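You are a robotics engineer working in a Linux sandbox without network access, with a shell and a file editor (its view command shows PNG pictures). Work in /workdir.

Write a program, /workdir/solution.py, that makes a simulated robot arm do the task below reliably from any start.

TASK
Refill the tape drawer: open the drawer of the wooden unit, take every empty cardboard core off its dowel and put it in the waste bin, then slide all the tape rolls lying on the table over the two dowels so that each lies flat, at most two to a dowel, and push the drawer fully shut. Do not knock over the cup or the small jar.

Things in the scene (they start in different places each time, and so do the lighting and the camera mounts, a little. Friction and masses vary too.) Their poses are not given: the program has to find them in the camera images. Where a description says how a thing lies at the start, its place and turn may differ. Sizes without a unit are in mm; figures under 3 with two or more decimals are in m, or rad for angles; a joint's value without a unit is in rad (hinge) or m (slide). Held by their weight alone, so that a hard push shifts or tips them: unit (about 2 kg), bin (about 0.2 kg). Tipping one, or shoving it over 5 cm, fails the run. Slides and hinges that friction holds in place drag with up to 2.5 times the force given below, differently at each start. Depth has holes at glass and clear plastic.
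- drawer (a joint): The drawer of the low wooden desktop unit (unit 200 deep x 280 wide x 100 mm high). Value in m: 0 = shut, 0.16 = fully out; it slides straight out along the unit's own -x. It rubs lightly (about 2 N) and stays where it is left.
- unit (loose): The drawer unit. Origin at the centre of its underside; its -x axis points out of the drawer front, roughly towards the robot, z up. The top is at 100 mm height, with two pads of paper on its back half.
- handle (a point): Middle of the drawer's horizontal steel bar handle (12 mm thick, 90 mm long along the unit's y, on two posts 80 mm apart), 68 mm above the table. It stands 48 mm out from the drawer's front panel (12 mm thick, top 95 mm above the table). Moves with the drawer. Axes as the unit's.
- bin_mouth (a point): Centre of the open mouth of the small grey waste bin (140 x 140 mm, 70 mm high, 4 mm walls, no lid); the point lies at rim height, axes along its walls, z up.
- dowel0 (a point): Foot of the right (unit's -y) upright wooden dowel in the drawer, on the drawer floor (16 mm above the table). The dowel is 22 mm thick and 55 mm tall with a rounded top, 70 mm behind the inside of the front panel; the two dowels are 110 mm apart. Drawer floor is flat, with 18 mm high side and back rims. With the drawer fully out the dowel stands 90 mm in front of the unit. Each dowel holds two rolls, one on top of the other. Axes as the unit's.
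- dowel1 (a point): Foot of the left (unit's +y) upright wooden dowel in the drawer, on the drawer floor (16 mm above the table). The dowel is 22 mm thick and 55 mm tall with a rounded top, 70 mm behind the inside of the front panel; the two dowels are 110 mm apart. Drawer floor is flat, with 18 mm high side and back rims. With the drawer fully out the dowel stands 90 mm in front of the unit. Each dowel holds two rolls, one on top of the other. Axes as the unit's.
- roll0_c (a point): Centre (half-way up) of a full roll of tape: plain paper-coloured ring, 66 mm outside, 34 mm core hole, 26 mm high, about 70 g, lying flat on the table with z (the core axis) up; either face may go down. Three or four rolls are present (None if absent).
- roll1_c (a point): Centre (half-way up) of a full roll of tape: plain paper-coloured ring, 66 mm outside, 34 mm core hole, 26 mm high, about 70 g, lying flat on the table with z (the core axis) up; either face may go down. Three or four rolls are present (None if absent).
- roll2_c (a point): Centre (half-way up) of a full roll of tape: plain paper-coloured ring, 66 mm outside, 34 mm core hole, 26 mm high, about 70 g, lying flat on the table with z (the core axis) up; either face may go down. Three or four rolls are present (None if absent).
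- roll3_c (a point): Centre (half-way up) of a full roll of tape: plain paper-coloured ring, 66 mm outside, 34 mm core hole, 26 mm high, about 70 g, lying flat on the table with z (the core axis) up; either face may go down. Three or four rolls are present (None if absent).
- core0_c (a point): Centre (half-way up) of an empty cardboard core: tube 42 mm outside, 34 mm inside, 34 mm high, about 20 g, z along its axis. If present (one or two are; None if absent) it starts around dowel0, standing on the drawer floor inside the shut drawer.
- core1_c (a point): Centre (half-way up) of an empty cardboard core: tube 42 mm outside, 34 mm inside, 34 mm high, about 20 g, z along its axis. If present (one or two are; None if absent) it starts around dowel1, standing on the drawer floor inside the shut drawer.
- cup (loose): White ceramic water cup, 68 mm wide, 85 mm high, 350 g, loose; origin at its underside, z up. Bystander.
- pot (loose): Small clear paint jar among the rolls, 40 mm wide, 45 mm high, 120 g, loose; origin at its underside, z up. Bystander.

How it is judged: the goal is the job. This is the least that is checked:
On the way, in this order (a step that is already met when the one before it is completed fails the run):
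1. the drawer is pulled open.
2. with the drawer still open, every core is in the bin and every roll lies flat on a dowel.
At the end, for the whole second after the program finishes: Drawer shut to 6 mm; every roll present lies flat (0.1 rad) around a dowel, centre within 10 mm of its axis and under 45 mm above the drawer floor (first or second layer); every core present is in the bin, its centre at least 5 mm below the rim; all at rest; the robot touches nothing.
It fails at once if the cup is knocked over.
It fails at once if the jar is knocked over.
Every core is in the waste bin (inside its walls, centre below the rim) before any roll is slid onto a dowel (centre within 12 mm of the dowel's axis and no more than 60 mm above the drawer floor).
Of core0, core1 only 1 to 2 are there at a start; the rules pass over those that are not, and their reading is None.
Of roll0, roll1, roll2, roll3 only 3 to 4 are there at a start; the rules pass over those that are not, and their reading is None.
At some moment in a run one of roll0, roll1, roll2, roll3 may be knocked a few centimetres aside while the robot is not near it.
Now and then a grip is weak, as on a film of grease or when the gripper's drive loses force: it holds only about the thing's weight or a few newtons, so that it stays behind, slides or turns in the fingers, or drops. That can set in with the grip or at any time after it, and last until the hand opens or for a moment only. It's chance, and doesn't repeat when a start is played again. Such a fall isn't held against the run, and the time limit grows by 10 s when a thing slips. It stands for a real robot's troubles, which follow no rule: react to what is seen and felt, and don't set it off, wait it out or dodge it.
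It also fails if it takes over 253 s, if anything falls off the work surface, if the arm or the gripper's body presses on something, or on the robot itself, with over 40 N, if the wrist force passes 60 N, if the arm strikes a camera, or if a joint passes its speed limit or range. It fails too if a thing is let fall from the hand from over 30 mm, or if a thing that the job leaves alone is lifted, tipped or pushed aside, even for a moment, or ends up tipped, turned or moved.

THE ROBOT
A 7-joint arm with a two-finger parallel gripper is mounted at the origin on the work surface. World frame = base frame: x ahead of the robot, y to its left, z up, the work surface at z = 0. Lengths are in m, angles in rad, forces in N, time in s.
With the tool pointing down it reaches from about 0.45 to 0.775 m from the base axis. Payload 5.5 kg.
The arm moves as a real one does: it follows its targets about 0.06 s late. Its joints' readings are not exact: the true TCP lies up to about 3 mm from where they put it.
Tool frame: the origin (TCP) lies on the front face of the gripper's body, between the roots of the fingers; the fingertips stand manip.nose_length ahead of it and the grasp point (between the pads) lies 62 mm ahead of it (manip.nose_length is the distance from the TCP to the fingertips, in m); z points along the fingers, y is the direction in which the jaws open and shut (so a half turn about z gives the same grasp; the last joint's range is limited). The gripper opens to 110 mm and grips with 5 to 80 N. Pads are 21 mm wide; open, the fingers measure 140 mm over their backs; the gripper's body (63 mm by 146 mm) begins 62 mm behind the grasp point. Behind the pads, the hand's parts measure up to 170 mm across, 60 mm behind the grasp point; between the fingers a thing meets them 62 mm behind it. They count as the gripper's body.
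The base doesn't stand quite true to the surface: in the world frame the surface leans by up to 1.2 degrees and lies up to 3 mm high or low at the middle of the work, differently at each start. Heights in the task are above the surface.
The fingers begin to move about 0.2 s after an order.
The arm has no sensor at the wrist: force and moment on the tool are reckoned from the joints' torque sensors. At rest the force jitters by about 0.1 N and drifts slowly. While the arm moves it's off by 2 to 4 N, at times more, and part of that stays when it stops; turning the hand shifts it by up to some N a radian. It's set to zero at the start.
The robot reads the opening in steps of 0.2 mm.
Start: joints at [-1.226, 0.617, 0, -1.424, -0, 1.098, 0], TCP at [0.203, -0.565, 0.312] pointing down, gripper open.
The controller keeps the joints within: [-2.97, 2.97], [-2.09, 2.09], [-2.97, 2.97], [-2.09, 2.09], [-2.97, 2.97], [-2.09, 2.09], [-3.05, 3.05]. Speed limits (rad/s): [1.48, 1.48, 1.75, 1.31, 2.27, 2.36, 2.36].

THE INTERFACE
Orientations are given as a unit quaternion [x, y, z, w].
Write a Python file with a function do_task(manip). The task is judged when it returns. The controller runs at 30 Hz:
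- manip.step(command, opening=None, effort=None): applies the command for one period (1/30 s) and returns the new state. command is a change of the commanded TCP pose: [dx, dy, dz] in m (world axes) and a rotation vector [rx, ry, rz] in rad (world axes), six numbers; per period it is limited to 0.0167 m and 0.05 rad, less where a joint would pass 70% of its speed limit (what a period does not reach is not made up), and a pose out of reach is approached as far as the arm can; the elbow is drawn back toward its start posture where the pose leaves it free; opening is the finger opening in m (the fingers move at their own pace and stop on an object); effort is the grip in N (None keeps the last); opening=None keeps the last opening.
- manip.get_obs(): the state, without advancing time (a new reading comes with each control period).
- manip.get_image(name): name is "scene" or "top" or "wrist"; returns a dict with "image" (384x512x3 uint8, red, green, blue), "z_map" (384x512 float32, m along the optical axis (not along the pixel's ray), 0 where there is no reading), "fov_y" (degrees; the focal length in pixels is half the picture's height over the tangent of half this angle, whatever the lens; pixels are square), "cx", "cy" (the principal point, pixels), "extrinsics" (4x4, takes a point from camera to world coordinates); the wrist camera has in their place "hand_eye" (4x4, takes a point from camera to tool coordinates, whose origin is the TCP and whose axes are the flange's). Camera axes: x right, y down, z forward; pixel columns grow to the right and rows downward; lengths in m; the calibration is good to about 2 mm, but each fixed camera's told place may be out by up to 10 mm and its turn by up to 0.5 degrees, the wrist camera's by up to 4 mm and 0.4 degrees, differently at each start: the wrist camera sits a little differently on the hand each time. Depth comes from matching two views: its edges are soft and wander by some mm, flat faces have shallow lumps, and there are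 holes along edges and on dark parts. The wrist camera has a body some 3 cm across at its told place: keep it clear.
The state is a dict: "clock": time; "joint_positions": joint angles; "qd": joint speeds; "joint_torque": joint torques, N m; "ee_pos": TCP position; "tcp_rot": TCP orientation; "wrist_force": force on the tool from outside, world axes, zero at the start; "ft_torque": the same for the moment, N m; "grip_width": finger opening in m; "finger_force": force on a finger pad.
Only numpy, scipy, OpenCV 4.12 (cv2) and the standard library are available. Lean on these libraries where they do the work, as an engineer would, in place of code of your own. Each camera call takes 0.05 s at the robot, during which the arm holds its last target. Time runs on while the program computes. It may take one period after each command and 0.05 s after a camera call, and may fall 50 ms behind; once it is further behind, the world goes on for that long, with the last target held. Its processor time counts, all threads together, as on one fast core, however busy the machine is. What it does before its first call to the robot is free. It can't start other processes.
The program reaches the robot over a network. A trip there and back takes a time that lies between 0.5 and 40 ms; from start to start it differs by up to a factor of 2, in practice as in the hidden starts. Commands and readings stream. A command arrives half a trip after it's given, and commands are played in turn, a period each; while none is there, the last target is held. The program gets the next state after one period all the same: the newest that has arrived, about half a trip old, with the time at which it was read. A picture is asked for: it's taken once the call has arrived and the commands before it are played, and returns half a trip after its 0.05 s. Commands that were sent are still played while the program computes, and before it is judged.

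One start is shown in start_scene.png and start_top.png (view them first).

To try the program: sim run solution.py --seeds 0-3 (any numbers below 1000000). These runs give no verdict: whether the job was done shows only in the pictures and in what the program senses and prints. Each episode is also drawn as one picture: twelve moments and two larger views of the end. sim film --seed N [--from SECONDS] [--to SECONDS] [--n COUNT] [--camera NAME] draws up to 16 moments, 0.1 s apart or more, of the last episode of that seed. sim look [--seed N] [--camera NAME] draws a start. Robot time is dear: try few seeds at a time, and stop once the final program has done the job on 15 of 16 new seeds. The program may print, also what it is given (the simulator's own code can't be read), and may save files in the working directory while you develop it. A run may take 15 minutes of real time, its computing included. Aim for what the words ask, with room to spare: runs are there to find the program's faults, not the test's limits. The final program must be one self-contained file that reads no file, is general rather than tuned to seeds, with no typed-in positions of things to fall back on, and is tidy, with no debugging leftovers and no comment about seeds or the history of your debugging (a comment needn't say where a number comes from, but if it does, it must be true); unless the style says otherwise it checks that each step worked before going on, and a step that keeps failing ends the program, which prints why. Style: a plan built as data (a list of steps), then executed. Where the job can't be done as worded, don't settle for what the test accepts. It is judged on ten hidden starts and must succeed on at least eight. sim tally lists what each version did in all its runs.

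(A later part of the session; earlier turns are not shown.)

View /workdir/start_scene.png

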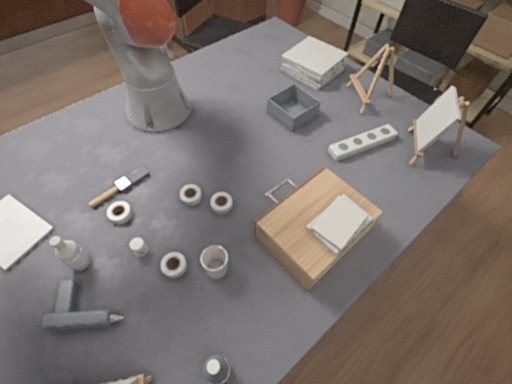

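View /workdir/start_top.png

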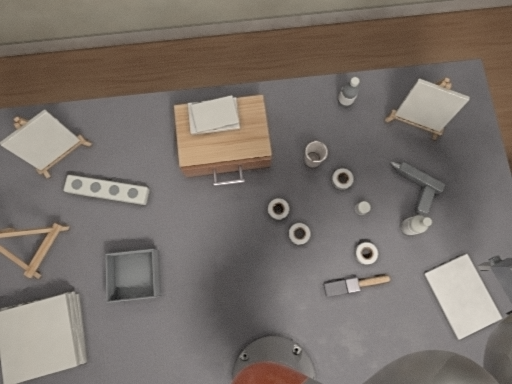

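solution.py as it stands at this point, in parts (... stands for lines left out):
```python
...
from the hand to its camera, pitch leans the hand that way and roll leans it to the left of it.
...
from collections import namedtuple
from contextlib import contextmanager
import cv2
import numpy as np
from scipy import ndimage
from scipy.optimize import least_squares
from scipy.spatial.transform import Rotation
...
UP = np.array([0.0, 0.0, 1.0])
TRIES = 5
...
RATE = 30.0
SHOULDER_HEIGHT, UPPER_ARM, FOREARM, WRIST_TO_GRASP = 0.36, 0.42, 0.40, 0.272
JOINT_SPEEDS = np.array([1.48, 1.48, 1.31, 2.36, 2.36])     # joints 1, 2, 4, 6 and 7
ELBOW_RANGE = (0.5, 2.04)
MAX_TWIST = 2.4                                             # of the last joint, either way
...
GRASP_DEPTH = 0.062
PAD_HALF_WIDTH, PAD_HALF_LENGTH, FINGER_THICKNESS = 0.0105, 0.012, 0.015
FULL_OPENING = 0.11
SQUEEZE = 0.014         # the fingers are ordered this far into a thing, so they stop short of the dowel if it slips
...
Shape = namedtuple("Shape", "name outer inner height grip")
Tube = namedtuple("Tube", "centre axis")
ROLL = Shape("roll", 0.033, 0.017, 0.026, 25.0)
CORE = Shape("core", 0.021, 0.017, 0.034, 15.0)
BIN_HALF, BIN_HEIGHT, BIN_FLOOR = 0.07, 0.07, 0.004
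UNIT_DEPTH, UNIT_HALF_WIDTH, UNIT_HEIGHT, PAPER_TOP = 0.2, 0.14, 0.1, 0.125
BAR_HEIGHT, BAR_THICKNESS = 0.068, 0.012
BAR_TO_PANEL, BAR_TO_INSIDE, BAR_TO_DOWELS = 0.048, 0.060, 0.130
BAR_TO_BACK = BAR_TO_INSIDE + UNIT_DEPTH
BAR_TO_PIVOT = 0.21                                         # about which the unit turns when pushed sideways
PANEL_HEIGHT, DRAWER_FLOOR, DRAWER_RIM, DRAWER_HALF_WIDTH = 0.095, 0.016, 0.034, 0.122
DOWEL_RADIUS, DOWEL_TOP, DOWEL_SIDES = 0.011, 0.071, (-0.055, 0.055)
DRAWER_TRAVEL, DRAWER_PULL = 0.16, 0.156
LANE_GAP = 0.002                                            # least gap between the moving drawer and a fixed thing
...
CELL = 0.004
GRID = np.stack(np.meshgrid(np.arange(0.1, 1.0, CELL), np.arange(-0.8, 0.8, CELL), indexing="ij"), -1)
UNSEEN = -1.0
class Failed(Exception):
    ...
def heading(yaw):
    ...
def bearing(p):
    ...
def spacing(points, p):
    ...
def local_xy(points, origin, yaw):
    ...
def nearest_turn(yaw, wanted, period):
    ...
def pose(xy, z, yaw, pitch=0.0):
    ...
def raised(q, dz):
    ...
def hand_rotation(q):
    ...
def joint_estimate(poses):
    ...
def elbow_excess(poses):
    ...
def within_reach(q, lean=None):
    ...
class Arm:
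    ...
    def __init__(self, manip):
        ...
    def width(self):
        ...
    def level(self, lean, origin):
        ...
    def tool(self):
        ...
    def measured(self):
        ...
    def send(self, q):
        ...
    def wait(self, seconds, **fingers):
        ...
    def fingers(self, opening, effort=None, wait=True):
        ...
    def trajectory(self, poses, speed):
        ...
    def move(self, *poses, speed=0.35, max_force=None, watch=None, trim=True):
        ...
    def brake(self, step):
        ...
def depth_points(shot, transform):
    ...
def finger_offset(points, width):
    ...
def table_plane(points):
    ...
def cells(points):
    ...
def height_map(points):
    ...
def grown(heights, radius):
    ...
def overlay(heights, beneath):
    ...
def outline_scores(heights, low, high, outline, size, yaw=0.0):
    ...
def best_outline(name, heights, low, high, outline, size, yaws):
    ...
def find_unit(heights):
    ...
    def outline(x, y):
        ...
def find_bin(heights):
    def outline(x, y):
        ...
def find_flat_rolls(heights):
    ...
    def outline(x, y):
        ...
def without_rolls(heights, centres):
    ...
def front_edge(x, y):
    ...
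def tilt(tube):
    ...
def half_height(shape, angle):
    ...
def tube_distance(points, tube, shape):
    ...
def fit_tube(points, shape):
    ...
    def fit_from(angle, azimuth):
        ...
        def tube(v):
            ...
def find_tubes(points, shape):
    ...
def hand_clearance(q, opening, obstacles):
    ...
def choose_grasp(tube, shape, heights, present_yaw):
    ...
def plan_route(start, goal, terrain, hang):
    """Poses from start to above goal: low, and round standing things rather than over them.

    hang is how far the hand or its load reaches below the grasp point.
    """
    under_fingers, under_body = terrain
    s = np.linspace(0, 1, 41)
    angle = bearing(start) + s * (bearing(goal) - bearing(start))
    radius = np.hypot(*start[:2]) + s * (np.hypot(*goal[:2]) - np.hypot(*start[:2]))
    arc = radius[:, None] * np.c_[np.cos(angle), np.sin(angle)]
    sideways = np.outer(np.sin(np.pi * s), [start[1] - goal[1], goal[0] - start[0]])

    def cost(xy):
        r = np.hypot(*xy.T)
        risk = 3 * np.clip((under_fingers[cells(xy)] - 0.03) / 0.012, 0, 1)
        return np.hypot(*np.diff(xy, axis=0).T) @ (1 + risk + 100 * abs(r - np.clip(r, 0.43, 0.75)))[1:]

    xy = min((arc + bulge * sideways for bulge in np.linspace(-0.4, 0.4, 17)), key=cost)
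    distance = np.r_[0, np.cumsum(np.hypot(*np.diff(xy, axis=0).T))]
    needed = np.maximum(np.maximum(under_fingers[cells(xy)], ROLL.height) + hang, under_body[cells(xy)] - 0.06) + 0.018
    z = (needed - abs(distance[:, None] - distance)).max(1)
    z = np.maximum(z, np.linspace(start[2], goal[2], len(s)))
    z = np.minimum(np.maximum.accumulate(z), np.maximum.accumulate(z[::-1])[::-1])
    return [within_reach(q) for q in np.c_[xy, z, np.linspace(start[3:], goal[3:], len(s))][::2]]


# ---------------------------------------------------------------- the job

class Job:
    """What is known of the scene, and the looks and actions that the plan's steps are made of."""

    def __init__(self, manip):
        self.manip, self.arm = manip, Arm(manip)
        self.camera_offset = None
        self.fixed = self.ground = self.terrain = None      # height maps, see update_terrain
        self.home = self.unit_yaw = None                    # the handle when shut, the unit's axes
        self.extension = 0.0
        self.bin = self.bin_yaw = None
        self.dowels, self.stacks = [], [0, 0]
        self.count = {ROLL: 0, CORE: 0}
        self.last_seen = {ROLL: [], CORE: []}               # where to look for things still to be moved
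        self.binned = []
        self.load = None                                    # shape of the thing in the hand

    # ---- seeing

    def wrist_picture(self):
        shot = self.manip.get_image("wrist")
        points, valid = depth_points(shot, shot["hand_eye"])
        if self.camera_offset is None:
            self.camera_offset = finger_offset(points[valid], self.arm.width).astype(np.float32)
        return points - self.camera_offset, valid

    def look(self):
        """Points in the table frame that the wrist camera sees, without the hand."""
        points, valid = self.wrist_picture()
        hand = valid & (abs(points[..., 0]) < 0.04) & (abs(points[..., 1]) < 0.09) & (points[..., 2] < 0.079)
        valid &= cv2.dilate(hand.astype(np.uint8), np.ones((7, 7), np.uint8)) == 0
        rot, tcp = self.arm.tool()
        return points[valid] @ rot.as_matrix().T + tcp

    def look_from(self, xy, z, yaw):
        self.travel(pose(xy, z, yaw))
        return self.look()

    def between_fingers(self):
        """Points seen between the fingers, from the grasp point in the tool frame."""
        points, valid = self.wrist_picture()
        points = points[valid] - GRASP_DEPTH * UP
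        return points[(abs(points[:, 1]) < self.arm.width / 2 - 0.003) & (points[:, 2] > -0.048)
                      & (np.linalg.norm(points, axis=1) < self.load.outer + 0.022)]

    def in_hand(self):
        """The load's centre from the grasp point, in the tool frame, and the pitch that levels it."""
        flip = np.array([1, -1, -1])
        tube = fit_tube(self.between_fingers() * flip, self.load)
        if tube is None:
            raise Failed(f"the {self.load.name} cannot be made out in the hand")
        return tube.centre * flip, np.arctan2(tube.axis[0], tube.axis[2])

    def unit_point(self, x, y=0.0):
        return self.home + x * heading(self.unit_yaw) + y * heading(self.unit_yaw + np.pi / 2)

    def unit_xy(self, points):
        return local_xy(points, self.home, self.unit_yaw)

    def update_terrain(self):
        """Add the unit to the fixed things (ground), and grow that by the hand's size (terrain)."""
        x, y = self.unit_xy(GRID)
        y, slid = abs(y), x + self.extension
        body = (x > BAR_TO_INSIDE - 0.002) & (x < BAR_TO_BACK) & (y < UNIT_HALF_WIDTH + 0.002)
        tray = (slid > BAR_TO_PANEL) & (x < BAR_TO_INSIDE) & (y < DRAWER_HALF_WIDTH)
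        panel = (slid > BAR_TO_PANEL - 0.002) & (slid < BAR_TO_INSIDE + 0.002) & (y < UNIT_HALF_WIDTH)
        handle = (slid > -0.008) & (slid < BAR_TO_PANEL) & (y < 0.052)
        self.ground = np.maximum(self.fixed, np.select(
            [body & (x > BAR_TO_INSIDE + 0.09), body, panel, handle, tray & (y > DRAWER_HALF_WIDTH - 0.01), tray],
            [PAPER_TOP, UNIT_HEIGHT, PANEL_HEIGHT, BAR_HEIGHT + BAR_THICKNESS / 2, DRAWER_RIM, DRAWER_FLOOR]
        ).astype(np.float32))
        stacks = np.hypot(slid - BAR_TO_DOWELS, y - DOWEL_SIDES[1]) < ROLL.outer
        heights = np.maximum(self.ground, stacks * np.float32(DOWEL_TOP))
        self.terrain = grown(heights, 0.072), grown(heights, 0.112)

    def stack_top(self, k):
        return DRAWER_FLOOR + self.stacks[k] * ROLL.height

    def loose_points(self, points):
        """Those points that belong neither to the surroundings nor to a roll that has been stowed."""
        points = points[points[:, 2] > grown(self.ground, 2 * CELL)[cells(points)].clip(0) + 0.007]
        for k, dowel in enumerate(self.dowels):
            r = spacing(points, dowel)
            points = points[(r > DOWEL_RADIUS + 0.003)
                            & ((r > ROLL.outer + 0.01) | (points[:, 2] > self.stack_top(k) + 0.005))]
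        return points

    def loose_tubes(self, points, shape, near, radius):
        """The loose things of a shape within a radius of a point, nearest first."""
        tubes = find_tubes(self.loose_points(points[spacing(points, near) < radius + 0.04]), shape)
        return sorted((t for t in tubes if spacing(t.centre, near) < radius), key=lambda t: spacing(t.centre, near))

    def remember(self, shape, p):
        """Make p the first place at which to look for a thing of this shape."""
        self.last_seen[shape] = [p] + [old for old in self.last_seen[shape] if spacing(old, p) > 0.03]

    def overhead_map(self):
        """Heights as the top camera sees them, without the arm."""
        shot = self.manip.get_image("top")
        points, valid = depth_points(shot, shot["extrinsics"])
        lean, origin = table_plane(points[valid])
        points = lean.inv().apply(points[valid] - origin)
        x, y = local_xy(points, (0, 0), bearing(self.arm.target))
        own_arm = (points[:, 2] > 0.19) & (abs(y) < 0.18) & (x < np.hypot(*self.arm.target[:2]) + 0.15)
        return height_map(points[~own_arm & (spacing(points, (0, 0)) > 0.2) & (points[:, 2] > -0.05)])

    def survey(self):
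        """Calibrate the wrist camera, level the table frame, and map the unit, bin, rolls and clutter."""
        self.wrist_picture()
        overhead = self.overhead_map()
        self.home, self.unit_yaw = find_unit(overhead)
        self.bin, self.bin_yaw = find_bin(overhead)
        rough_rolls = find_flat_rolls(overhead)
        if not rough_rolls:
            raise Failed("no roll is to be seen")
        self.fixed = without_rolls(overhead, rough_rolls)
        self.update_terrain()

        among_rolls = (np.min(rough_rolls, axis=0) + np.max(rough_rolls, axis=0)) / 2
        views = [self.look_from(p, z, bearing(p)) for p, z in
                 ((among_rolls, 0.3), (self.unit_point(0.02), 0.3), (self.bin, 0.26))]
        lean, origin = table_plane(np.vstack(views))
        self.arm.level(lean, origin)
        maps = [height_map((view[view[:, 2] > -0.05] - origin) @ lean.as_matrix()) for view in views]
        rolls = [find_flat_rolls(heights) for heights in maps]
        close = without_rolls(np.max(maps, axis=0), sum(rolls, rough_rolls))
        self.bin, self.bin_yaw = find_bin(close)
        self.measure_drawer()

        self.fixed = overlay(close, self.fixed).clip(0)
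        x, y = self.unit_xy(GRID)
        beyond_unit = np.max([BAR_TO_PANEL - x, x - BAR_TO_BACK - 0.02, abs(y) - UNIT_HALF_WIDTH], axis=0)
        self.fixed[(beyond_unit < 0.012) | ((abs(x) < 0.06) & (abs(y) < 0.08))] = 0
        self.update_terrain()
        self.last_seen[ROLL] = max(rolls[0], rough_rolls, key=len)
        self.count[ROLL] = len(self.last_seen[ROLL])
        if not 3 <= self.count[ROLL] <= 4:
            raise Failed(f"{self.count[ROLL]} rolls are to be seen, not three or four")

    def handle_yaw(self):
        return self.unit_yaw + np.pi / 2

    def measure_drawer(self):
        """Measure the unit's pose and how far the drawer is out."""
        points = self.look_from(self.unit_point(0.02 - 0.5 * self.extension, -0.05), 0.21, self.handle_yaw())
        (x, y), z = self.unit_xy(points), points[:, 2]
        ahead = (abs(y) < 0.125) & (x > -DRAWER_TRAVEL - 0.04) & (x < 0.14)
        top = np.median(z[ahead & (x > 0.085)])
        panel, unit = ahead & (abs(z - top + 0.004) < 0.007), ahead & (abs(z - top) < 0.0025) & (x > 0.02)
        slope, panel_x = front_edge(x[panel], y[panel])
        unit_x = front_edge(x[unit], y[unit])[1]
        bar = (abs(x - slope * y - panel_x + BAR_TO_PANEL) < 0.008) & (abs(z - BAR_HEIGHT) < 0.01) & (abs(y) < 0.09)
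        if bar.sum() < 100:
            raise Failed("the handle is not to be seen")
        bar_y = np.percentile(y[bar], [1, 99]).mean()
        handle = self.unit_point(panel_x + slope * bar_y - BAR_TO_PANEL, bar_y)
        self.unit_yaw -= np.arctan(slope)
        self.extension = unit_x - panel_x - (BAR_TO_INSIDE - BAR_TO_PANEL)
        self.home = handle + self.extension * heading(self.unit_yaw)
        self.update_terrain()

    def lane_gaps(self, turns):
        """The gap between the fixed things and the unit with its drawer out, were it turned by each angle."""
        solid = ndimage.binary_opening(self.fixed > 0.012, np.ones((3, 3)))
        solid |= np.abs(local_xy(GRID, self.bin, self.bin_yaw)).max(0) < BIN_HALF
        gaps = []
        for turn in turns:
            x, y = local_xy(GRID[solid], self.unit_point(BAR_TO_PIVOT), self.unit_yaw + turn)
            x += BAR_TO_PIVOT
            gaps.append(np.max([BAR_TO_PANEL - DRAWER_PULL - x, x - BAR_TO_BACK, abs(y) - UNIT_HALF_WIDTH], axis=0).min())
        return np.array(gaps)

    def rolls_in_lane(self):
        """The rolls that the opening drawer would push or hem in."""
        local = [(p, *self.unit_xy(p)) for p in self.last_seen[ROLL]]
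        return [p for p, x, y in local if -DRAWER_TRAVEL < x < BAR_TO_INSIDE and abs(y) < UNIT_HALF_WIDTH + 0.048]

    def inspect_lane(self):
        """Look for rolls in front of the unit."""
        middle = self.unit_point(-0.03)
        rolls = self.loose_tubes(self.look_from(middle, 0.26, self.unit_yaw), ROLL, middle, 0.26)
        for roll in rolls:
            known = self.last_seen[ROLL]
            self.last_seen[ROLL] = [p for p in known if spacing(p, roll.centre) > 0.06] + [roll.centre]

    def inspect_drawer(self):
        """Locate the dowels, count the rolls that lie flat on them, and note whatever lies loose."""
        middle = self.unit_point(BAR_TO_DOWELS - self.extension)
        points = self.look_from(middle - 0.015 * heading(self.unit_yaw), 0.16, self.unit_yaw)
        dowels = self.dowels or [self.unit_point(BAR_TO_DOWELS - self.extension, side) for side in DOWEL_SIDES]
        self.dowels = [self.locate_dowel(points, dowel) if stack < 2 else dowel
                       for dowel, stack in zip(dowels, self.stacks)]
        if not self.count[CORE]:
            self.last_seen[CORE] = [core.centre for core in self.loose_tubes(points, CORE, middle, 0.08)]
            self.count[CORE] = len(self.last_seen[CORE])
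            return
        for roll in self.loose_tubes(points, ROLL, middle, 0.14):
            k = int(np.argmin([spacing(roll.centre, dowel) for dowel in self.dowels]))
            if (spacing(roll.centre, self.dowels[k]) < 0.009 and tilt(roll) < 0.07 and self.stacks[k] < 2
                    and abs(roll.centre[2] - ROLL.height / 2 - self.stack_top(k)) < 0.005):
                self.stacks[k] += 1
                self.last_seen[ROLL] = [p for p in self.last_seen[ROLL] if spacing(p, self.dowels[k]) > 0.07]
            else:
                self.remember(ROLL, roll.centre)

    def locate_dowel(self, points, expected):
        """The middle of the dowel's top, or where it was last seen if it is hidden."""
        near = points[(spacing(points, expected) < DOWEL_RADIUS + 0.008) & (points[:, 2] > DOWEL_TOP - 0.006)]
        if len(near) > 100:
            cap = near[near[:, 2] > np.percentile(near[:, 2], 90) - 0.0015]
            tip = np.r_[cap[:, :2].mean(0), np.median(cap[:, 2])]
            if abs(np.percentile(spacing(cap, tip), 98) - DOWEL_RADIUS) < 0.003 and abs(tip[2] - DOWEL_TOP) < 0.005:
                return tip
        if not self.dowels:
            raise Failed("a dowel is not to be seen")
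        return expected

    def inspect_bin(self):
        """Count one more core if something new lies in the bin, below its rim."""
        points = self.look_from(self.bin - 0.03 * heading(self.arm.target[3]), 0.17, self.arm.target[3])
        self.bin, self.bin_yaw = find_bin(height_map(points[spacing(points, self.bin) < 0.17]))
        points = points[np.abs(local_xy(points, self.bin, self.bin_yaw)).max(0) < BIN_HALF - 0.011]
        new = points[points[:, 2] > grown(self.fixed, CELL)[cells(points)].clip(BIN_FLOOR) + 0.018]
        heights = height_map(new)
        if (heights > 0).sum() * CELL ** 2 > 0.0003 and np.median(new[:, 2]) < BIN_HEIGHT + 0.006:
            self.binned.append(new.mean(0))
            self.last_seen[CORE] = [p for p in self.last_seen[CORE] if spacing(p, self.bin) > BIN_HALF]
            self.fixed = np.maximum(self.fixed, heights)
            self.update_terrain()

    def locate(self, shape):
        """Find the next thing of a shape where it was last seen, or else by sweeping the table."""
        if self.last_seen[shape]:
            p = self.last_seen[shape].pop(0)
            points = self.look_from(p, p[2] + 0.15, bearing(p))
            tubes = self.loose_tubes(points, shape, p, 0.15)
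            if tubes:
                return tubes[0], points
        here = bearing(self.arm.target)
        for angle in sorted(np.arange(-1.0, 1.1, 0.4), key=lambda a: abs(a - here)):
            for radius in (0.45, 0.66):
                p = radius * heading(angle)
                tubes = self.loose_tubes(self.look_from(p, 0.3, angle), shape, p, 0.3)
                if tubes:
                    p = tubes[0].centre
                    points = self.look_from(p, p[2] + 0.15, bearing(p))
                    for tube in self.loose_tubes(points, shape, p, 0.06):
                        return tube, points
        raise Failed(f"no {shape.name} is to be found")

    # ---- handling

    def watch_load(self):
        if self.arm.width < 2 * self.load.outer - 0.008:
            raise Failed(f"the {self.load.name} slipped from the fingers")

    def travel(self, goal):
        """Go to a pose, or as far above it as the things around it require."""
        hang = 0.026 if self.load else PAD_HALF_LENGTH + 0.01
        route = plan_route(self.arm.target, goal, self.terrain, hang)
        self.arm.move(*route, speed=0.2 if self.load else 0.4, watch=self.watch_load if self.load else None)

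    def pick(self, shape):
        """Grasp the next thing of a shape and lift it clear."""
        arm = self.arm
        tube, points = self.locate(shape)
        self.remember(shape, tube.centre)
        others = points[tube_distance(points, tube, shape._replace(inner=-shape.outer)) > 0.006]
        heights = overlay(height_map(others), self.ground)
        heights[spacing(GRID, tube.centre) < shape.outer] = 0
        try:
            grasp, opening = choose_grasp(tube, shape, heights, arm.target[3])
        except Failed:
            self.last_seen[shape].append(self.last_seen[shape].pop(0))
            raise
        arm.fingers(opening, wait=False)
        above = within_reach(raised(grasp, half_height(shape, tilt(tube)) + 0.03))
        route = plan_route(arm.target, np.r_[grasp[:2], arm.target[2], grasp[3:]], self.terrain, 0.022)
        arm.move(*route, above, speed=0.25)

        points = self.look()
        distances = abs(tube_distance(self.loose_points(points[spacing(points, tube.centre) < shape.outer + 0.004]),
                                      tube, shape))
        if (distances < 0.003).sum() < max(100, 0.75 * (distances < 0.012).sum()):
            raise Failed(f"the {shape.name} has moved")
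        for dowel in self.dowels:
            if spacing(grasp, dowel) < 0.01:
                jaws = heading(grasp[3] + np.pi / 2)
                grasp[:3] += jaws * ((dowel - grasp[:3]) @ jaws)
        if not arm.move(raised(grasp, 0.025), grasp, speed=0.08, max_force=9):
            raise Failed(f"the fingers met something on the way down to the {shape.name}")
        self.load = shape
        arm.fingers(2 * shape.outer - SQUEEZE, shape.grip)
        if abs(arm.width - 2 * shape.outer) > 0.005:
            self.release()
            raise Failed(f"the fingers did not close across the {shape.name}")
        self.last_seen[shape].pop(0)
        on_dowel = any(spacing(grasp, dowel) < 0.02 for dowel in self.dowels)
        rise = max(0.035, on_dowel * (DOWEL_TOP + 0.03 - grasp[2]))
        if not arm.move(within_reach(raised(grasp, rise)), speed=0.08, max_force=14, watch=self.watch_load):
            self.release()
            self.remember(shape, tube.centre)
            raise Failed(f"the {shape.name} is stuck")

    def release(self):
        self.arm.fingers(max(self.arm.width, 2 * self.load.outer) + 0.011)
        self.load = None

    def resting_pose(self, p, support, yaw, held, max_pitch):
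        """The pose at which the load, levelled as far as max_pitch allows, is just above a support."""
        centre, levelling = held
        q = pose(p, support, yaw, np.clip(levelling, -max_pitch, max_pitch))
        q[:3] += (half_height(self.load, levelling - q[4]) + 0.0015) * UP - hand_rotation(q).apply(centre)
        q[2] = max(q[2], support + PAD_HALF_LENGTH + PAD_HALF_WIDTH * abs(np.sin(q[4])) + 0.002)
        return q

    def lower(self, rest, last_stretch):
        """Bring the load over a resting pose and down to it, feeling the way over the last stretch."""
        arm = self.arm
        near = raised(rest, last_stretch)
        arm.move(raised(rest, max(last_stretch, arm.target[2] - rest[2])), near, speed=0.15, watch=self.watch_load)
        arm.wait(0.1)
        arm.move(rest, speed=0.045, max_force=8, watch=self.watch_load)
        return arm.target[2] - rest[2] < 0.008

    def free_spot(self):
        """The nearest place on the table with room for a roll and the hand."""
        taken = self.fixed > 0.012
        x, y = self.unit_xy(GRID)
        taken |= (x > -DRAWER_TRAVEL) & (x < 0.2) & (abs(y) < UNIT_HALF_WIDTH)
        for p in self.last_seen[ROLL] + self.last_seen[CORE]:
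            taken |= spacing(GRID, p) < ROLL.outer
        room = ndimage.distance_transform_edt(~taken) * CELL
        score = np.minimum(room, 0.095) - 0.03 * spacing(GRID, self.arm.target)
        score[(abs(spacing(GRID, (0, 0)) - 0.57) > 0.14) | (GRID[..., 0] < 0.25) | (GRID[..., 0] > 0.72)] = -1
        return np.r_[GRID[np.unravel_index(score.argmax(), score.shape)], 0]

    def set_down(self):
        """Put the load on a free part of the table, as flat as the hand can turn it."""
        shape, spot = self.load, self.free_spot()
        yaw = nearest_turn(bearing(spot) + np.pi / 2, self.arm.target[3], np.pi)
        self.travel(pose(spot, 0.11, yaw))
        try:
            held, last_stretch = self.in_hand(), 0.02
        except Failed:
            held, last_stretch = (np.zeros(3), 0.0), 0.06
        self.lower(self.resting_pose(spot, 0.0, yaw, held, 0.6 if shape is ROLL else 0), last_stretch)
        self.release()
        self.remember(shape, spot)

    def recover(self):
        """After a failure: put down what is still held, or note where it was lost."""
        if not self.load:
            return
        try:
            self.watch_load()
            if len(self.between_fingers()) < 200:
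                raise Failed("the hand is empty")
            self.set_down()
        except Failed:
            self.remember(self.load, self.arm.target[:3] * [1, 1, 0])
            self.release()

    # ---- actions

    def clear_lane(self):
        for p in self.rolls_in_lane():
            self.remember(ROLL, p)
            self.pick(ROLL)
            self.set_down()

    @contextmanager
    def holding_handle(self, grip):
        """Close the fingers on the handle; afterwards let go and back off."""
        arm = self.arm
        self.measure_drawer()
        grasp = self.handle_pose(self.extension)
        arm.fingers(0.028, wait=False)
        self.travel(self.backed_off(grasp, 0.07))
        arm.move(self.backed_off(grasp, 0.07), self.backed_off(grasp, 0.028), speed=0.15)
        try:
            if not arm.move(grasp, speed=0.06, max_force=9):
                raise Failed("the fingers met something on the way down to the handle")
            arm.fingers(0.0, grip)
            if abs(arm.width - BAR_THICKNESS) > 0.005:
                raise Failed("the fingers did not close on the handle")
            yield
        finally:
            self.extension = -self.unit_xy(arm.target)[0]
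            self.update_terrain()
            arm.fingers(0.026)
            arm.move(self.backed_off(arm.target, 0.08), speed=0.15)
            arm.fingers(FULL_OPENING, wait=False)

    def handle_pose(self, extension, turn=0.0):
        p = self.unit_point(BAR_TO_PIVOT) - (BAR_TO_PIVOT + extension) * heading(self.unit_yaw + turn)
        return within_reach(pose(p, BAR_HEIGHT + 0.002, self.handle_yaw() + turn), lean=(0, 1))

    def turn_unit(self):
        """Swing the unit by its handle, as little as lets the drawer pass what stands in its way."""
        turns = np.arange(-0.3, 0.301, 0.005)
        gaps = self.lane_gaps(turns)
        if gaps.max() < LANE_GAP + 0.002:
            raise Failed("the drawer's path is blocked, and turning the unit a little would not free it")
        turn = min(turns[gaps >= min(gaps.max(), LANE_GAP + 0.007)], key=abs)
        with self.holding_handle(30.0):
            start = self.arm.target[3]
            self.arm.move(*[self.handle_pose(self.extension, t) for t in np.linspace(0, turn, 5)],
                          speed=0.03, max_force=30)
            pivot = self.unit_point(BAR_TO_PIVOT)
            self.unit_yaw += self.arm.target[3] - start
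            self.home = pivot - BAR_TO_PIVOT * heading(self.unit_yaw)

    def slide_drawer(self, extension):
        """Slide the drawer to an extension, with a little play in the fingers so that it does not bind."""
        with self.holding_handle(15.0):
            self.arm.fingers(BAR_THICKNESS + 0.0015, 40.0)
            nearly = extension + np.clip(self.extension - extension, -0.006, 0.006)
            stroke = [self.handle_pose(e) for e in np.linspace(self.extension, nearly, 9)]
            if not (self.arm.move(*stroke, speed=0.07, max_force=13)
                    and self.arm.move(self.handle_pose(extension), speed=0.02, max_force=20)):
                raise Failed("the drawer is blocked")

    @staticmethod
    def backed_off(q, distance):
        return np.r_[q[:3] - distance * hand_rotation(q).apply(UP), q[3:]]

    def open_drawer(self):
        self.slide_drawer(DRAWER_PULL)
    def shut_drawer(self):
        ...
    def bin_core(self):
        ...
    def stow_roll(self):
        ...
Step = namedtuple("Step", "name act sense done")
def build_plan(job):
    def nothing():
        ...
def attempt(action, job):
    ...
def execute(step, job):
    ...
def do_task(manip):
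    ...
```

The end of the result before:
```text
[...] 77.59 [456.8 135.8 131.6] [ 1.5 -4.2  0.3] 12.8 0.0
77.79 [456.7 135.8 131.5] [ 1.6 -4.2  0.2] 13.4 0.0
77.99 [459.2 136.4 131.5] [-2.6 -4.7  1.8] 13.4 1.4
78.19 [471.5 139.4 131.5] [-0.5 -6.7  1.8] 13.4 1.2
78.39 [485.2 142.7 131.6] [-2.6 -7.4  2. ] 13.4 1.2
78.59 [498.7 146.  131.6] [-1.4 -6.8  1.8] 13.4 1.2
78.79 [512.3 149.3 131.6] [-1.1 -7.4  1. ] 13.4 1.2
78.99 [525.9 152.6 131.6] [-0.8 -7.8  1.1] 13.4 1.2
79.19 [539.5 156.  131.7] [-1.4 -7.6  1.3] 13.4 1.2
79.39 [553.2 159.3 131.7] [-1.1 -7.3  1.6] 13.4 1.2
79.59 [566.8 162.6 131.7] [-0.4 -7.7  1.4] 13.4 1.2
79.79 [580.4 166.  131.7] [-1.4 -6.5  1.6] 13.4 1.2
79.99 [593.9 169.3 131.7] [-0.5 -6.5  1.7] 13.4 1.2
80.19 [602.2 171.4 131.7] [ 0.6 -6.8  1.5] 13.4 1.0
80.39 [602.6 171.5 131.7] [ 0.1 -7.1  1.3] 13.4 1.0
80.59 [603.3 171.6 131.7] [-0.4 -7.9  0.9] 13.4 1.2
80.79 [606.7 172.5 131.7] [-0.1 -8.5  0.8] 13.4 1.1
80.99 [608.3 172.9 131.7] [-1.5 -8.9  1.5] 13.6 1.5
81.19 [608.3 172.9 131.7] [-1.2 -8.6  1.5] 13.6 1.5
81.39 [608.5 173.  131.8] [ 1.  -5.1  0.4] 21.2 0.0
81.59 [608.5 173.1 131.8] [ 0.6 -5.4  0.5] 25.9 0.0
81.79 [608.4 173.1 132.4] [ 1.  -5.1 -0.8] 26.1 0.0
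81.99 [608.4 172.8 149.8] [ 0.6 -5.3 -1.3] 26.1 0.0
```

```bash
cd /workdir; cat > ex.py <<'E'

def do_task(manip):
    j=Job(manip);a=j.arm
    j.wrist_picture();o=j.overhead_map();j.home,j.unit_yaw=find_unit(o);j.fixed=o.clip(0);j.update_terrain()
    v=j.look_from(j.unit_point(0),0.25,j.handle_yaw());a.level(*table_plane(v));j.measure_drawer();j.fixed*=0
    def run(e,dz=0,speed=.03):
        F=[];a.move(raised(j.handle_pose(e),dz),speed=speed,trim=False,watch=lambda:F.append([2*a.obs['finger_force'],a.obs['wrist_force'][2]]));return np.array(F)
    with j.holding_handle(15):
        a.fingers(.0135,40)
        print('push unit',run(-.012,speed=.015)[::4,0].round(1))
        print('pull',run(.012,speed=.02)[::5,0].round(1))
        a.fingers(0,30);f0=a.obs['wrist_force'][2];q=a.target.copy();out=[]
        for dz in(-.0005,-.001,-.002,-.003,0):
            a.move(raised(q,dz),speed=.01,trim=False);out.append((dz,round(a.obs['wrist_force'][2]-f0,1),round((a.measured()[2]-q[2])*1e3,2)))
        print([tuple(map(float,o)) for o in out])
E
cat solution.py ex.py > t.py; sim run t.py --seeds 13,3,4,6,7,9,10,14 | grep -v drawn
```

```text
seed 13: ran (16.69 s, 0.19 s of it while the program computed)
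  peaks (forces smoothed over 0.04 s; joint_speed as a share of its limit): {'wrist_N': 23.66, 'joint_speed': 0.6}
  printed:
    push unit [0.  0.  4.1 5.2 5.2 5.2 5.2 5.1 5.1]
    pull [5.1 0.  3.8 3.8 3.8 3.8 3.8 3.8 3.7 3.7]
    [(-0.0005, 12.5, -0.08), (-0.001, 20.7, -0.36), (-0.002, 24.1, -1.24), (-0.003, 26.2, -2.21), (0.0, -0.2, 0.07)]
seed 3: ran (16.54 s, 0.16 s of it while the program computed)
  peaks (forces smoothed over 0.04 s; joint_speed as a share of its limit): {'wrist_N': 23.36, 'joint_speed': 0.37}
  printed:
    push unit [0.  0.  3.8 7.5 7.3 7.4 7.5 7.4 7.5]
    pull [7.4 1.  3.8 3.6 3.6 3.6 3.6 3.6 3.5 3.5]
    [(-0.0005, 15.3, -0.15), (-0.001, 21.6, -0.52), (-0.002, 23.8, -1.45), (-0.003, 25.0, -2.4), (0.0, -1.9, 0.02)]
seed 4: ran (16.52 s, 0.16 s of it while the program computed)
  peaks (forces smoothed over 0.04 s; joint_speed as a share of its limit): {'wrist_N': 22.87, 'joint_speed': 0.53}
  printed:
    push unit [0.  0.  3.3 6.6 6.4 6.5 6.5 6.5 6.5]
    pull [6.5 1.  3.3 3.1 3.1 3.1 3.1 3.1 3.1 3. ]
    [(-0.0005, 13.8, -0.08), (-0.001, 20.6, -0.41), (-0.002, 22.9, -1.33), (-0.003, 25.0, -2.28), (0.0, -0.2, 0.09)]
seed 6: ran (16.55 s, 0.17 s of it while the program computed)
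  peaks (forces smoothed over 0.04 s; joint_speed as a share of its limit): {'wrist_N': 21.93, 'joint_speed': 0.58}
  printed:
    push unit [0.  0.  2.3 7.5 7.2 7.3 7.3 7.3 7.3]
    pull [7.3 0.7 2.6 2.2 2.2 2.2 2.2 2.2 2.2 2.1]
    [(-0.0005, 11.8, -0.1), (-0.001, 18.5, -0.35), (-0.002, 21.4, -1.25), (-0.003, 22.6, -2.19), (0.0, -1.7, 0.05)]
seed 7: ran (16.51 s, 0.15 s of it while the program computed)
  peaks (forces smoothed over 0.04 s; joint_speed as a share of its limit): {'wrist_N': 21.71, 'joint_speed': 0.51}
  printed:
    push unit [0.  0.  1.7 5.7 5.6 5.7 5.7 5.6 5.6]
    pull [5.5 0.1 1.7 1.7 1.7 1.7 1.7 1.6 1.6 1.6]
    [(-0.0005, 12.0, -0.09), (-0.001, 17.5, -0.39), (-0.002, 19.9, -1.32), (-0.003, 21.5, -2.3), (0.0, -0.5, 0.08)]
seed 9: ran (16.82 s, 0.17 s of it while the program computed)
  peaks (forces smoothed over 0.04 s; joint_speed as a share of its limit): {'wrist_N': 21.97, 'joint_speed': 0.6}
  printed:
    push unit [0.  0.  2.5 7.3 7.2 7.2 7.2 7.1 7.1]
    pull [7.2 1.4 2.1 2.2 2.2 2.2 2.2 2.2 2.2 2.1]
    [(-0.0005, 12.4, -0.07), (-0.001, 18.5, -0.33), (-0.002, 21.5, -1.25), (-0.003, 23.5, -2.19), (0.0, -1.4, 0.09)]
seed 10: ran (16.53 s, 0.17 s of it while the program computed)
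  peaks (forces smoothed over 0.04 s; joint_speed as a share of its limit): {'wrist_N': 22.93, 'joint_speed': 0.51}
  printed:
    push unit [0.  0.  3.2 8.4 8.1 8.3 8.4 8.4 8.5]
    pull [8.5 1.7 3.2 3.1 3.1 3.1 3.1 3.1 3.  3. ]
    [(-0.0005, 13.6, -0.16), (-0.001, 21.0, -0.43), (-0.002, 24.1, -1.36), (-0.003, 25.6, -2.29), (0.0, -0.6, 0.03)]
seed 14: ran (16.61 s, 0.17 s of it while the program computed)
  peaks (forces smoothed over 0.04 s; joint_speed as a share of its limit): {'wrist_N': 21.7, 'joint_speed': 0.58}
  printed:
    push unit [0.  0.  2.1 8.9 8.3 8.4 8.5 8.5 8.5]
    pull [8.5 2.5 1.4 1.8 1.8 1.8 1.8 1.8 1.8 1.7]
    [(-0.0005, 11.2, -0.1), (-0.001, 17.9, -0.33), (-0.002, 21.0, -1.23), (-0.003, 22.8, -2.17), (0.0, -1.0, 0.08)]
8 run
```

```bash
cd /workdir; cat > edl.py <<'E'
s=open('solution.py').read()
def rep(a,b):
    global s
    assert s.count(a)==1,(s.count(a),a); s=s.replace(a,b)
def between(a,b,new):
    global s
    i=s.index(a);j=s.index(b,i);s=s[:i]+new+s[j:]
def save(): open('solution.py','w').write(s)
E
cat > ed.py <<'E'
from edl import *
between("    def slide_drawer","    @staticmethod",'''    def watch_drag(self):
        if 2 * self.arm.obs["finger_force"] > 7.5:          # one pad bears, the reading is the mean of two
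            raise Failed("the drawer is blocked")

    def slide_drawer(self, extension):
        """Slide the drawer to an extension, with a little play in the fingers so that it does not bind.

        The unit slides almost as easily as its drawer. The hand therefore sinks as it goes, so
        that the pad's friction bears the unit down on the table instead of lifting it.
        """
        with self.holding_handle(15.0):
            self.arm.fingers(BAR_THICKNESS + 0.0015, 25.0)
            nearly = extension + np.clip(self.extension - extension, -0.006, 0.006)
            *stroke, end = [raised(self.handle_pose(e), -0.035 * abs(e - self.extension))
                            for e in (*np.linspace(self.extension, nearly, 9), extension)]
            if not (self.arm.move(*stroke, speed=0.07, max_force=22, watch=self.watch_drag)
                    and self.arm.move(end, speed=0.02, max_force=22)):
                raise Failed("the drawer is blocked")

''')
rep("BAR_HEIGHT + 0.002, self.handle_yaw() + turn","BAR_HEIGHT + 0.005, self.handle_yaw() + turn")
save()
E
python3 ed.py
cat >> dbg.py <<'E'
_lt=Job.loose_tubes
def _l2(s,p,sh,n,r):
    T=_lt(s,p,sh,n,r)
    if r==0.14 and s.dowels: print('        in drawer',[(_m(t.centre-min(s.dowels,key=lambda d:spacing(d,t.centre))*[1,1,0]),_m(tilt(t))) for t in T])
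    return T
Job.loose_tubes=_l2
E
cat > inj.py <<'E'

_rng=np.random.default_rng();_st={'t':None,'n':0}
_pick=Job.pick
def _p2(s,shape):
    _st['t']=None;_pick(s,shape);_st['n']+=1
    if _st['n']%2==1 and _st['n']<9:
        _st['t']=s.arm.obs['clock']+_rng.uniform(0.3,3.0);_st['job']=s
Job.pick=_p2
_send=Arm.send
def _s3(a,q):
    t=_st['t']
    if t and a.obs['clock']>t and _st['job'].load:
        sh=_st['job'].load;step=a.manip.step
        if a.obs['clock']<t+.15: kw=dict(opening=2*sh.outer+_rng.uniform(0,.002))
        else: kw=dict(opening=2*sh.outer-SQUEEZE);_st['t']=None;print('   !! injected drop',_m(q[:3]))
        a.manip.step=lambda c:step(c,**kw);_send(a,q);del a.manip.step
    else:_send(a,q)
Arm.send=_s3
E
echo 'cat solution.py dbg.py inj.py rec.py > ti.py; sim run ti.py --seeds $1' > goi.sh
sh goi.sh 13,17,19 | grep -v -e lane_gaps -e inspect_drawer
```

```text
seed 13: ran (118.74 s, 0.98 s of it while the program computed)
  peaks (forces smoothed over 0.04 s; joint_speed as a share of its limit): {'wrist_N': 7.24, 'joint_speed': 0.61}
  printed:
       0.0 s  survey the table
         .   7.4 measure_drawer ([597.8, 196.2], -39.4, 0.0)
         .   7.4 survey ([0.8999999761581421, -2.5999999046325684, -3.4000000953674316], [[500.0, -144.0, 13.0], [668.0, -232.0, 13.0], [508.0, -392.0, 13.0], [480.0, -44.0, 13.0]], [300.0, 336.0, 0.0])
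       7.4 s  turn the unit clear of what blocks its drawer
         .   8.1 measure_drawer ([597.7, 196.5], -38.3, 0.1)
         .  14.2 measure_drawer ([597.6, 177.7], 48.4, 0.5)
      14.2 s  open the drawer
         .  14.7 measure_drawer ([597.6, 177.4], 48.7, 0.4)
         .  23.8 measure_drawer ([597.0, 178.3], 49.4, 152.9)
      23.8 s  find the dowels and cores
      25.5 s  bin core 1
         .  26.3 locate ([572.1, 231.5, 32.8], 11.1)
            grasp [572.1, 231.5, 36.8, -315.4, 0.0, 0.0] 0.062 gap 12.6
         .  32.7 in_hand ([-0.1, 0.0, 3.4], 1.7, 41.2)
       !! injected drop [300.0, 361.9, 84.0]
      33.9 s    the core slipped from the fingers
      35.2 s  stow roll 1
         .  37.2 locate ([501.9, -143.3, 12.1], 0.7)
            grasp [501.9, -143.3, 16.1, -478.0, 0.0, 0.0] 0.08600000000000001 gap 22.0
         .  42.9 in_hand ([-0.8, -0.1, 3.7], -2.4, 64.4)
            in drawer [([-0.4, -0.6, 29.3], 1.8)]
      47.1 s  stow roll 2
         .  48.7 locate ([668.5, -231.5, 12.3], 1.9)
            grasp [668.5, -231.5, 16.3, -333.4, 0.0, 0.0] 0.08600000000000001 gap 100.0
         .  55.1 in_hand ([-0.7, -0.1, 3.7], -2.0, 64.1)
       !! injected drop [571.2, 231.1, 138.6]
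      57.8 s    the roll caught on the dowel
         .  59.9 in_hand ([-0.8, -0.1, 12.4], 2.3, 63.7)
            in drawer []
      63.9 s  stow roll 2
         .  65.1 locate ([472.5, 406.8, 13.8], 2.2)
            grasp [472.5, 406.8, 17.8, 810.8, 0.0, 0.0] 0.08600000000000001 gap 23.3
         .  70.3 in_hand ([-0.6, -0.1, 3.9], -0.1, 64.1)
            in drawer [([-0.8, -0.3, 28.9], 2.0)]
      74.5 s  stow roll 3
         .  76.5 locate ([508.2, -387.6, 11.8], 7.6)
            grasp [508.2, -387.6, 15.8, -651.5, 0.0, 0.0] 0.08600000000000001 gap 39.8
       !! injected drop [548.0, -313.6, 70.0]
      81.0 s    the roll slipped from the fingers
            in drawer []
      83.1 s  stow roll 3
         .  84.8 locate ([561.2, -294.4, 12.2], 3.8)
            grasp [561.2, -294.4, 16.2, -383.2, 0.0, 0.0] 0.08600000000000001 gap 72.1
         .  91.0 in_hand ([-0.5, 0.1, 3.9], -2.4, 64.6)
            in drawer [([0.7, -0.6, 55.4], 4.8)]
      94.5 s  stow roll 4
         .  95.5 locate ([492.7, 1.3, 12.2], 6.0)
            grasp [492.7, 1.3, 18.2, -1697.4, 250.0, 0.0] 0.078 gap 21.2
       !! injected drop [559.8, 187.9, 139.0]
         . 102.4 in_hand ([1.0, -0.1, 9.1], 245.5, 65.1)
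            in drawer [([0.1, 0.1, 54.9], 3.4)]
     106.5 s  shut the drawer
         . 108.2 measure_drawer ([597.9, 178.6], 53.0, 152.3)
         . 117.2 measure_drawer ([598.2, 177.8], 49.4, 0.1)
    Done: 1 core(s) in the bin, rolls on the dowels [2, 2], drawer 0.1 mm from shut.
    saved d/run_370817.pkl
seed 17: ran (123.06 s, 0.96 s of it while the program computed)
  peaks (forces smoothed over 0.04 s; joint_speed as a share of its limit): {'wrist_N': 38.31, 'joint_speed': 0.65}
  printed:
       0.0 s  survey the table
         .   6.8 measure_drawer ([559.7, 35.8], -18.9, 0.2)
         .   6.8 survey ([-1.600000023841858, 0.10000000149011612, -4.099999904632568], [[588.0, -360.0, 13.0], [640.0, -272.0, 13.0], [368.0, -296.0, 13.0], [516.0, -92.0, 13.0]], [356.0, 348.0, 0.0])
       6.8 s  move the rolls out of the drawer's path
         .   8.7 locate ([516.7, -95.2, 12.4], 4.2)
            grasp [516.7, -95.2, 16.4, 317.8, 0.0, 0.0] 0.08600000000000001 gap 27.5
         .  14.8 in_hand ([-1.2, 0.1, 3.7], -1.7, 65.2)
       !! injected drop [459.3, -385.0, 40.4]
      19.2 s  open the drawer
         .  20.9 measure_drawer ([559.7, 35.7], -20.7, 0.1)
         .  29.9 measure_drawer ([559.2, 37.3], -17.9, 153.4)
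      29.9 s  find the dowels and cores
      31.7 s  bin core 1
         .  32.3 locate ([532.6, -18.3, 40.4], 61.7)
            grasp [532.6, -18.3, 44.4, -534.4, 0.0, 0.0] 0.062 gap 12.7
         .  39.0 in_hand ([-0.2, -0.1, 11.4], -2.7, 41.5)
      42.8 s  stow roll 1
         .  45.4 locate ([458.2, -382.4, 11.7], 6.9)
            grasp [458.2, -382.4, 15.7, -695.5, 0.0, 0.0] 0.08600000000000001 gap 35.9
       !! injected drop [398.3, -201.7, 84.0]
      50.6 s    the roll slipped from the fingers
            in drawer []
      52.2 s  stow roll 1
         .  53.3 locate ([401.8, -179.3, 12.0], 5.9)
            grasp [401.8, -179.3, 16.0, 180.2, 0.0, 0.0] 0.08600000000000001 gap 27.6
         .  59.0 in_hand ([-0.8, -0.1, 3.8], -2.2, 64.2)
            in drawer [([-0.4, -0.7, 28.9], 4.7)]
      63.2 s  stow roll 2
         .  64.7 locate ([589.7, -358.1, 12.1], 4.7)
            grasp [589.7, -358.1, 16.1, -745.8, 0.0, 0.0] 0.08600000000000001 gap 26.8
       !! injected drop [581.8, -10.3, 144.0]
         .  71.2 in_hand ([-0.8, -0.0, 11.3], -5.5, 64.9)
            in drawer [([-1.2, 0.3, 28.7], 2.8)]
      75.3 s  stow roll 3
         .  77.0 locate ([579.0, -264.8, 12.9], 2.2)
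            grasp [579.0, -264.8, 16.9, -429.0, 0.0, 0.0] 0.08600000000000001 gap 29.9
         .  82.6 in_hand ([-1.1, -0.0, 4.2], -4.7, 65.1)
            in drawer [([-0.6, -0.4, 54.9], 1.3)]
      86.1 s  stow roll 4
         .  87.5 locate ([371.4, -292.5, 11.5], 5.1)
            grasp [371.4, -292.5, 15.5, -667.1, 0.0, 0.0] 0.08600000000000001 gap 23.3
       !! injected drop [425.9, -211.9, 87.1]
      92.2 s    the roll slipped from the fingers
            in drawer []
      93.7 s  stow roll 4
         .  94.8 locate ([435.2, -196.7, 12.2], 2.7)
            grasp [435.2, -196.7, 16.2, -824.5, 0.0, 0.0] 0.08600000000000001 gap 25.2
      98.4 s    the roll slipped from the fingers
            in drawer []
     100.2 s  stow roll 4
         . 101.3 locate ([433.9, -197.1, 12.1], 5.6)
            grasp [433.9, -197.1, 16.1, -926.3, 0.0, 0.0] 0.08600000000000001 gap 29.9
         . 107.3 in_hand ([-0.2, 0.1, 3.8], -5.5, 64.4)
            in drawer [([-1.0, -0.5, 54.8], 5.2)]
     110.8 s  shut the drawer
         . 112.5 measure_drawer ([559.4, 35.8], -17.9, 153.4)
         . 121.5 measure_drawer ([559.5, 35.8], -20.7, 0.1)
    Done: 1 core(s) in the bin, rolls on the dowels [2, 2], drawer 0.1 mm from shut.
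    saved d/run_191609.pkl
seed 19: ran (118.05 s, 1.72 s of it while the program computed)
  peaks (forces smoothed over 0.04 s; joint_speed as a share of its limit): {'wrist_N': 28.51, 'joint_speed': 0.62}
  printed:
       0.0 s  survey the table
         .   7.9 measure_drawer ([611.2, 81.3], -82.3, -0.0)
         .   7.9 survey ([1.899999976158142, 1.5, -1.5], [[528.0, -248.0, 13.0], [664.0, -236.0, 13.0], [456.0, -400.0, 13.0], [552.0, -84.0, 13.0]], [404.0, 388.0, 0.0])
       7.9 s  move the rolls out of the drawer's path
         .   9.7 locate ([552.0, -87.4, 12.6], 3.0)
            grasp [552.0, -87.4, 16.6, -157.1, 0.0, 0.0] 0.08600000000000001 gap 41.1
         .  14.7 in_hand ([-0.8, -0.1, 3.6], 1.2, 65.2)
       !! injected drop [451.7, -140.7, 63.3]
      18.8 s  open the drawer
         .  20.6 measure_drawer ([610.9, 81.2], -81.7, 0.1)
         .  29.6 measure_drawer ([610.6, 82.4], -78.8, 153.5)
      29.6 s  find the dowels and cores
      31.4 s  bin core 1
         .  32.0 locate ([581.1, 29.3, 32.5], 29.2)
            grasp [581.1, 29.3, 36.5, -49.6, 0.0, 0.0] 0.062 gap 11.1
         .  38.5 in_hand ([-0.8, -0.1, 4.2], -2.8, 40.8)
      42.4 s  stow roll 1
         .  44.4 locate ([450.7, -138.6, 12.5], 2.5)
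            grasp [450.7, -138.6, 16.5, 201.7, 0.0, 0.0] 0.08600000000000001 gap 27.4
         .  50.0 in_hand ([-0.4, -0.1, 3.6], -0.5, 64.9)
       !! injected drop [582.1, 28.9, 96.9]
      51.4 s    the roll slipped from the fingers
            in drawer [([0.2, -4.3, 28.9], 2.2)]
      52.7 s  stow roll 2
         .  54.1 locate ([493.3, -263.1, 12.7], 0.9)
            grasp [493.3, -263.1, 16.7, -589.9, 0.0, 0.0] 0.08600000000000001 gap 23.6
         .  60.3 in_hand ([-0.4, -0.2, 3.6], 0.8, 65.1)
            in drawer [([-0.9, 0.2, 29.0], 3.4)]
      64.5 s  stow roll 3
         .  65.8 locate ([667.0, -238.1, 13.0], 2.6)
            grasp [667.0, -238.1, 17.0, -1242.9, 0.0, 0.0] 0.08600000000000001 gap 23.9
       !! injected drop [644.1, -156.4, 132.1]
      71.4 s    the roll slipped from the fingers
            in drawer []
      72.8 s  stow roll 3
         .  73.8 locate ([566.7, -171.3, 13.1], 2.9)
            grasp [566.7, -171.3, 17.1, -93.5, 0.0, 0.0] 0.08600000000000001 gap 25.3
         .  79.4 in_hand ([-0.7, -0.1, 3.9], -1.2, 65.1)
            in drawer [([0.2, -0.1, 55.0], 1.4)]
      82.9 s  stow roll 4
         .  84.7 locate ([459.4, -398.9, 12.6], 6.3)
            grasp [459.4, -398.9, 16.6, -315.0, 0.0, 0.0] 0.08600000000000001 gap 22.8
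       !! injected drop [587.8, 103.4, 139.0]
      91.8 s    the roll slipped from the fingers
            in drawer [([17.4, 51.8, 47.9], 1564.7)]
      92.9 s  stow roll 4
         .  93.6 locate ([599.9, 81.0, 47.8], 1554.0)
            grasp [599.9, 81.0, 51.8, 1319.9, 0.0, 0.0] 0.08600000000000001 gap 11.2
      97.0 s    the fingers met something on the way down to the roll
            in drawer [([17.2, 52.2, 47.7], 1562.1)]
      98.8 s  stow roll 4
         .  99.5 locate ([599.4, 80.5, 47.8], 1565.1)
            grasp [599.4, 80.5, 51.8, 1308.8, 0.0, 0.0] 0.08600000000000001 gap 10.4
     102.9 s    the fingers met something on the way down to the roll
            in drawer [([17.0, 51.9, 47.7], 1569.1)]
     104.6 s  stow roll 4
         . 105.4 locate ([599.6, 80.5, 47.7], 1569.0)
            grasp [599.6, 80.5, 51.7, 1311.4, 0.0, 0.0] 0.08600000000000001 gap 10.3
     108.8 s    the fingers met something on the way down to the roll
            in drawer [([17.2, 52.1, 47.7], 1555.5)]
     110.5 s  stow roll 4
         . 111.3 locate ([599.6, 80.9, 47.7], 1557.2)
            grasp [599.6, 80.9, 51.7, 1308.1, 0.0, 0.0] 0.08600000000000001 gap 11.4
     114.7 s    the fingers met something on the way down to the roll
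            in drawer [([17.2, 52.3, 47.7], 1563.5)]
    Stopped: could not stow roll 4 in 5 tries: the fingers met something on the way down to the roll.
    saved d/run_106763.pkl
seed 13 drawn, picture: /workdir/pics/film_40_13.png
seed 17 drawn, picture: /workdir/pics/film_40_17.png
seed 19 drawn, picture: /workdir/pics/film_40_19.png
3 run
```

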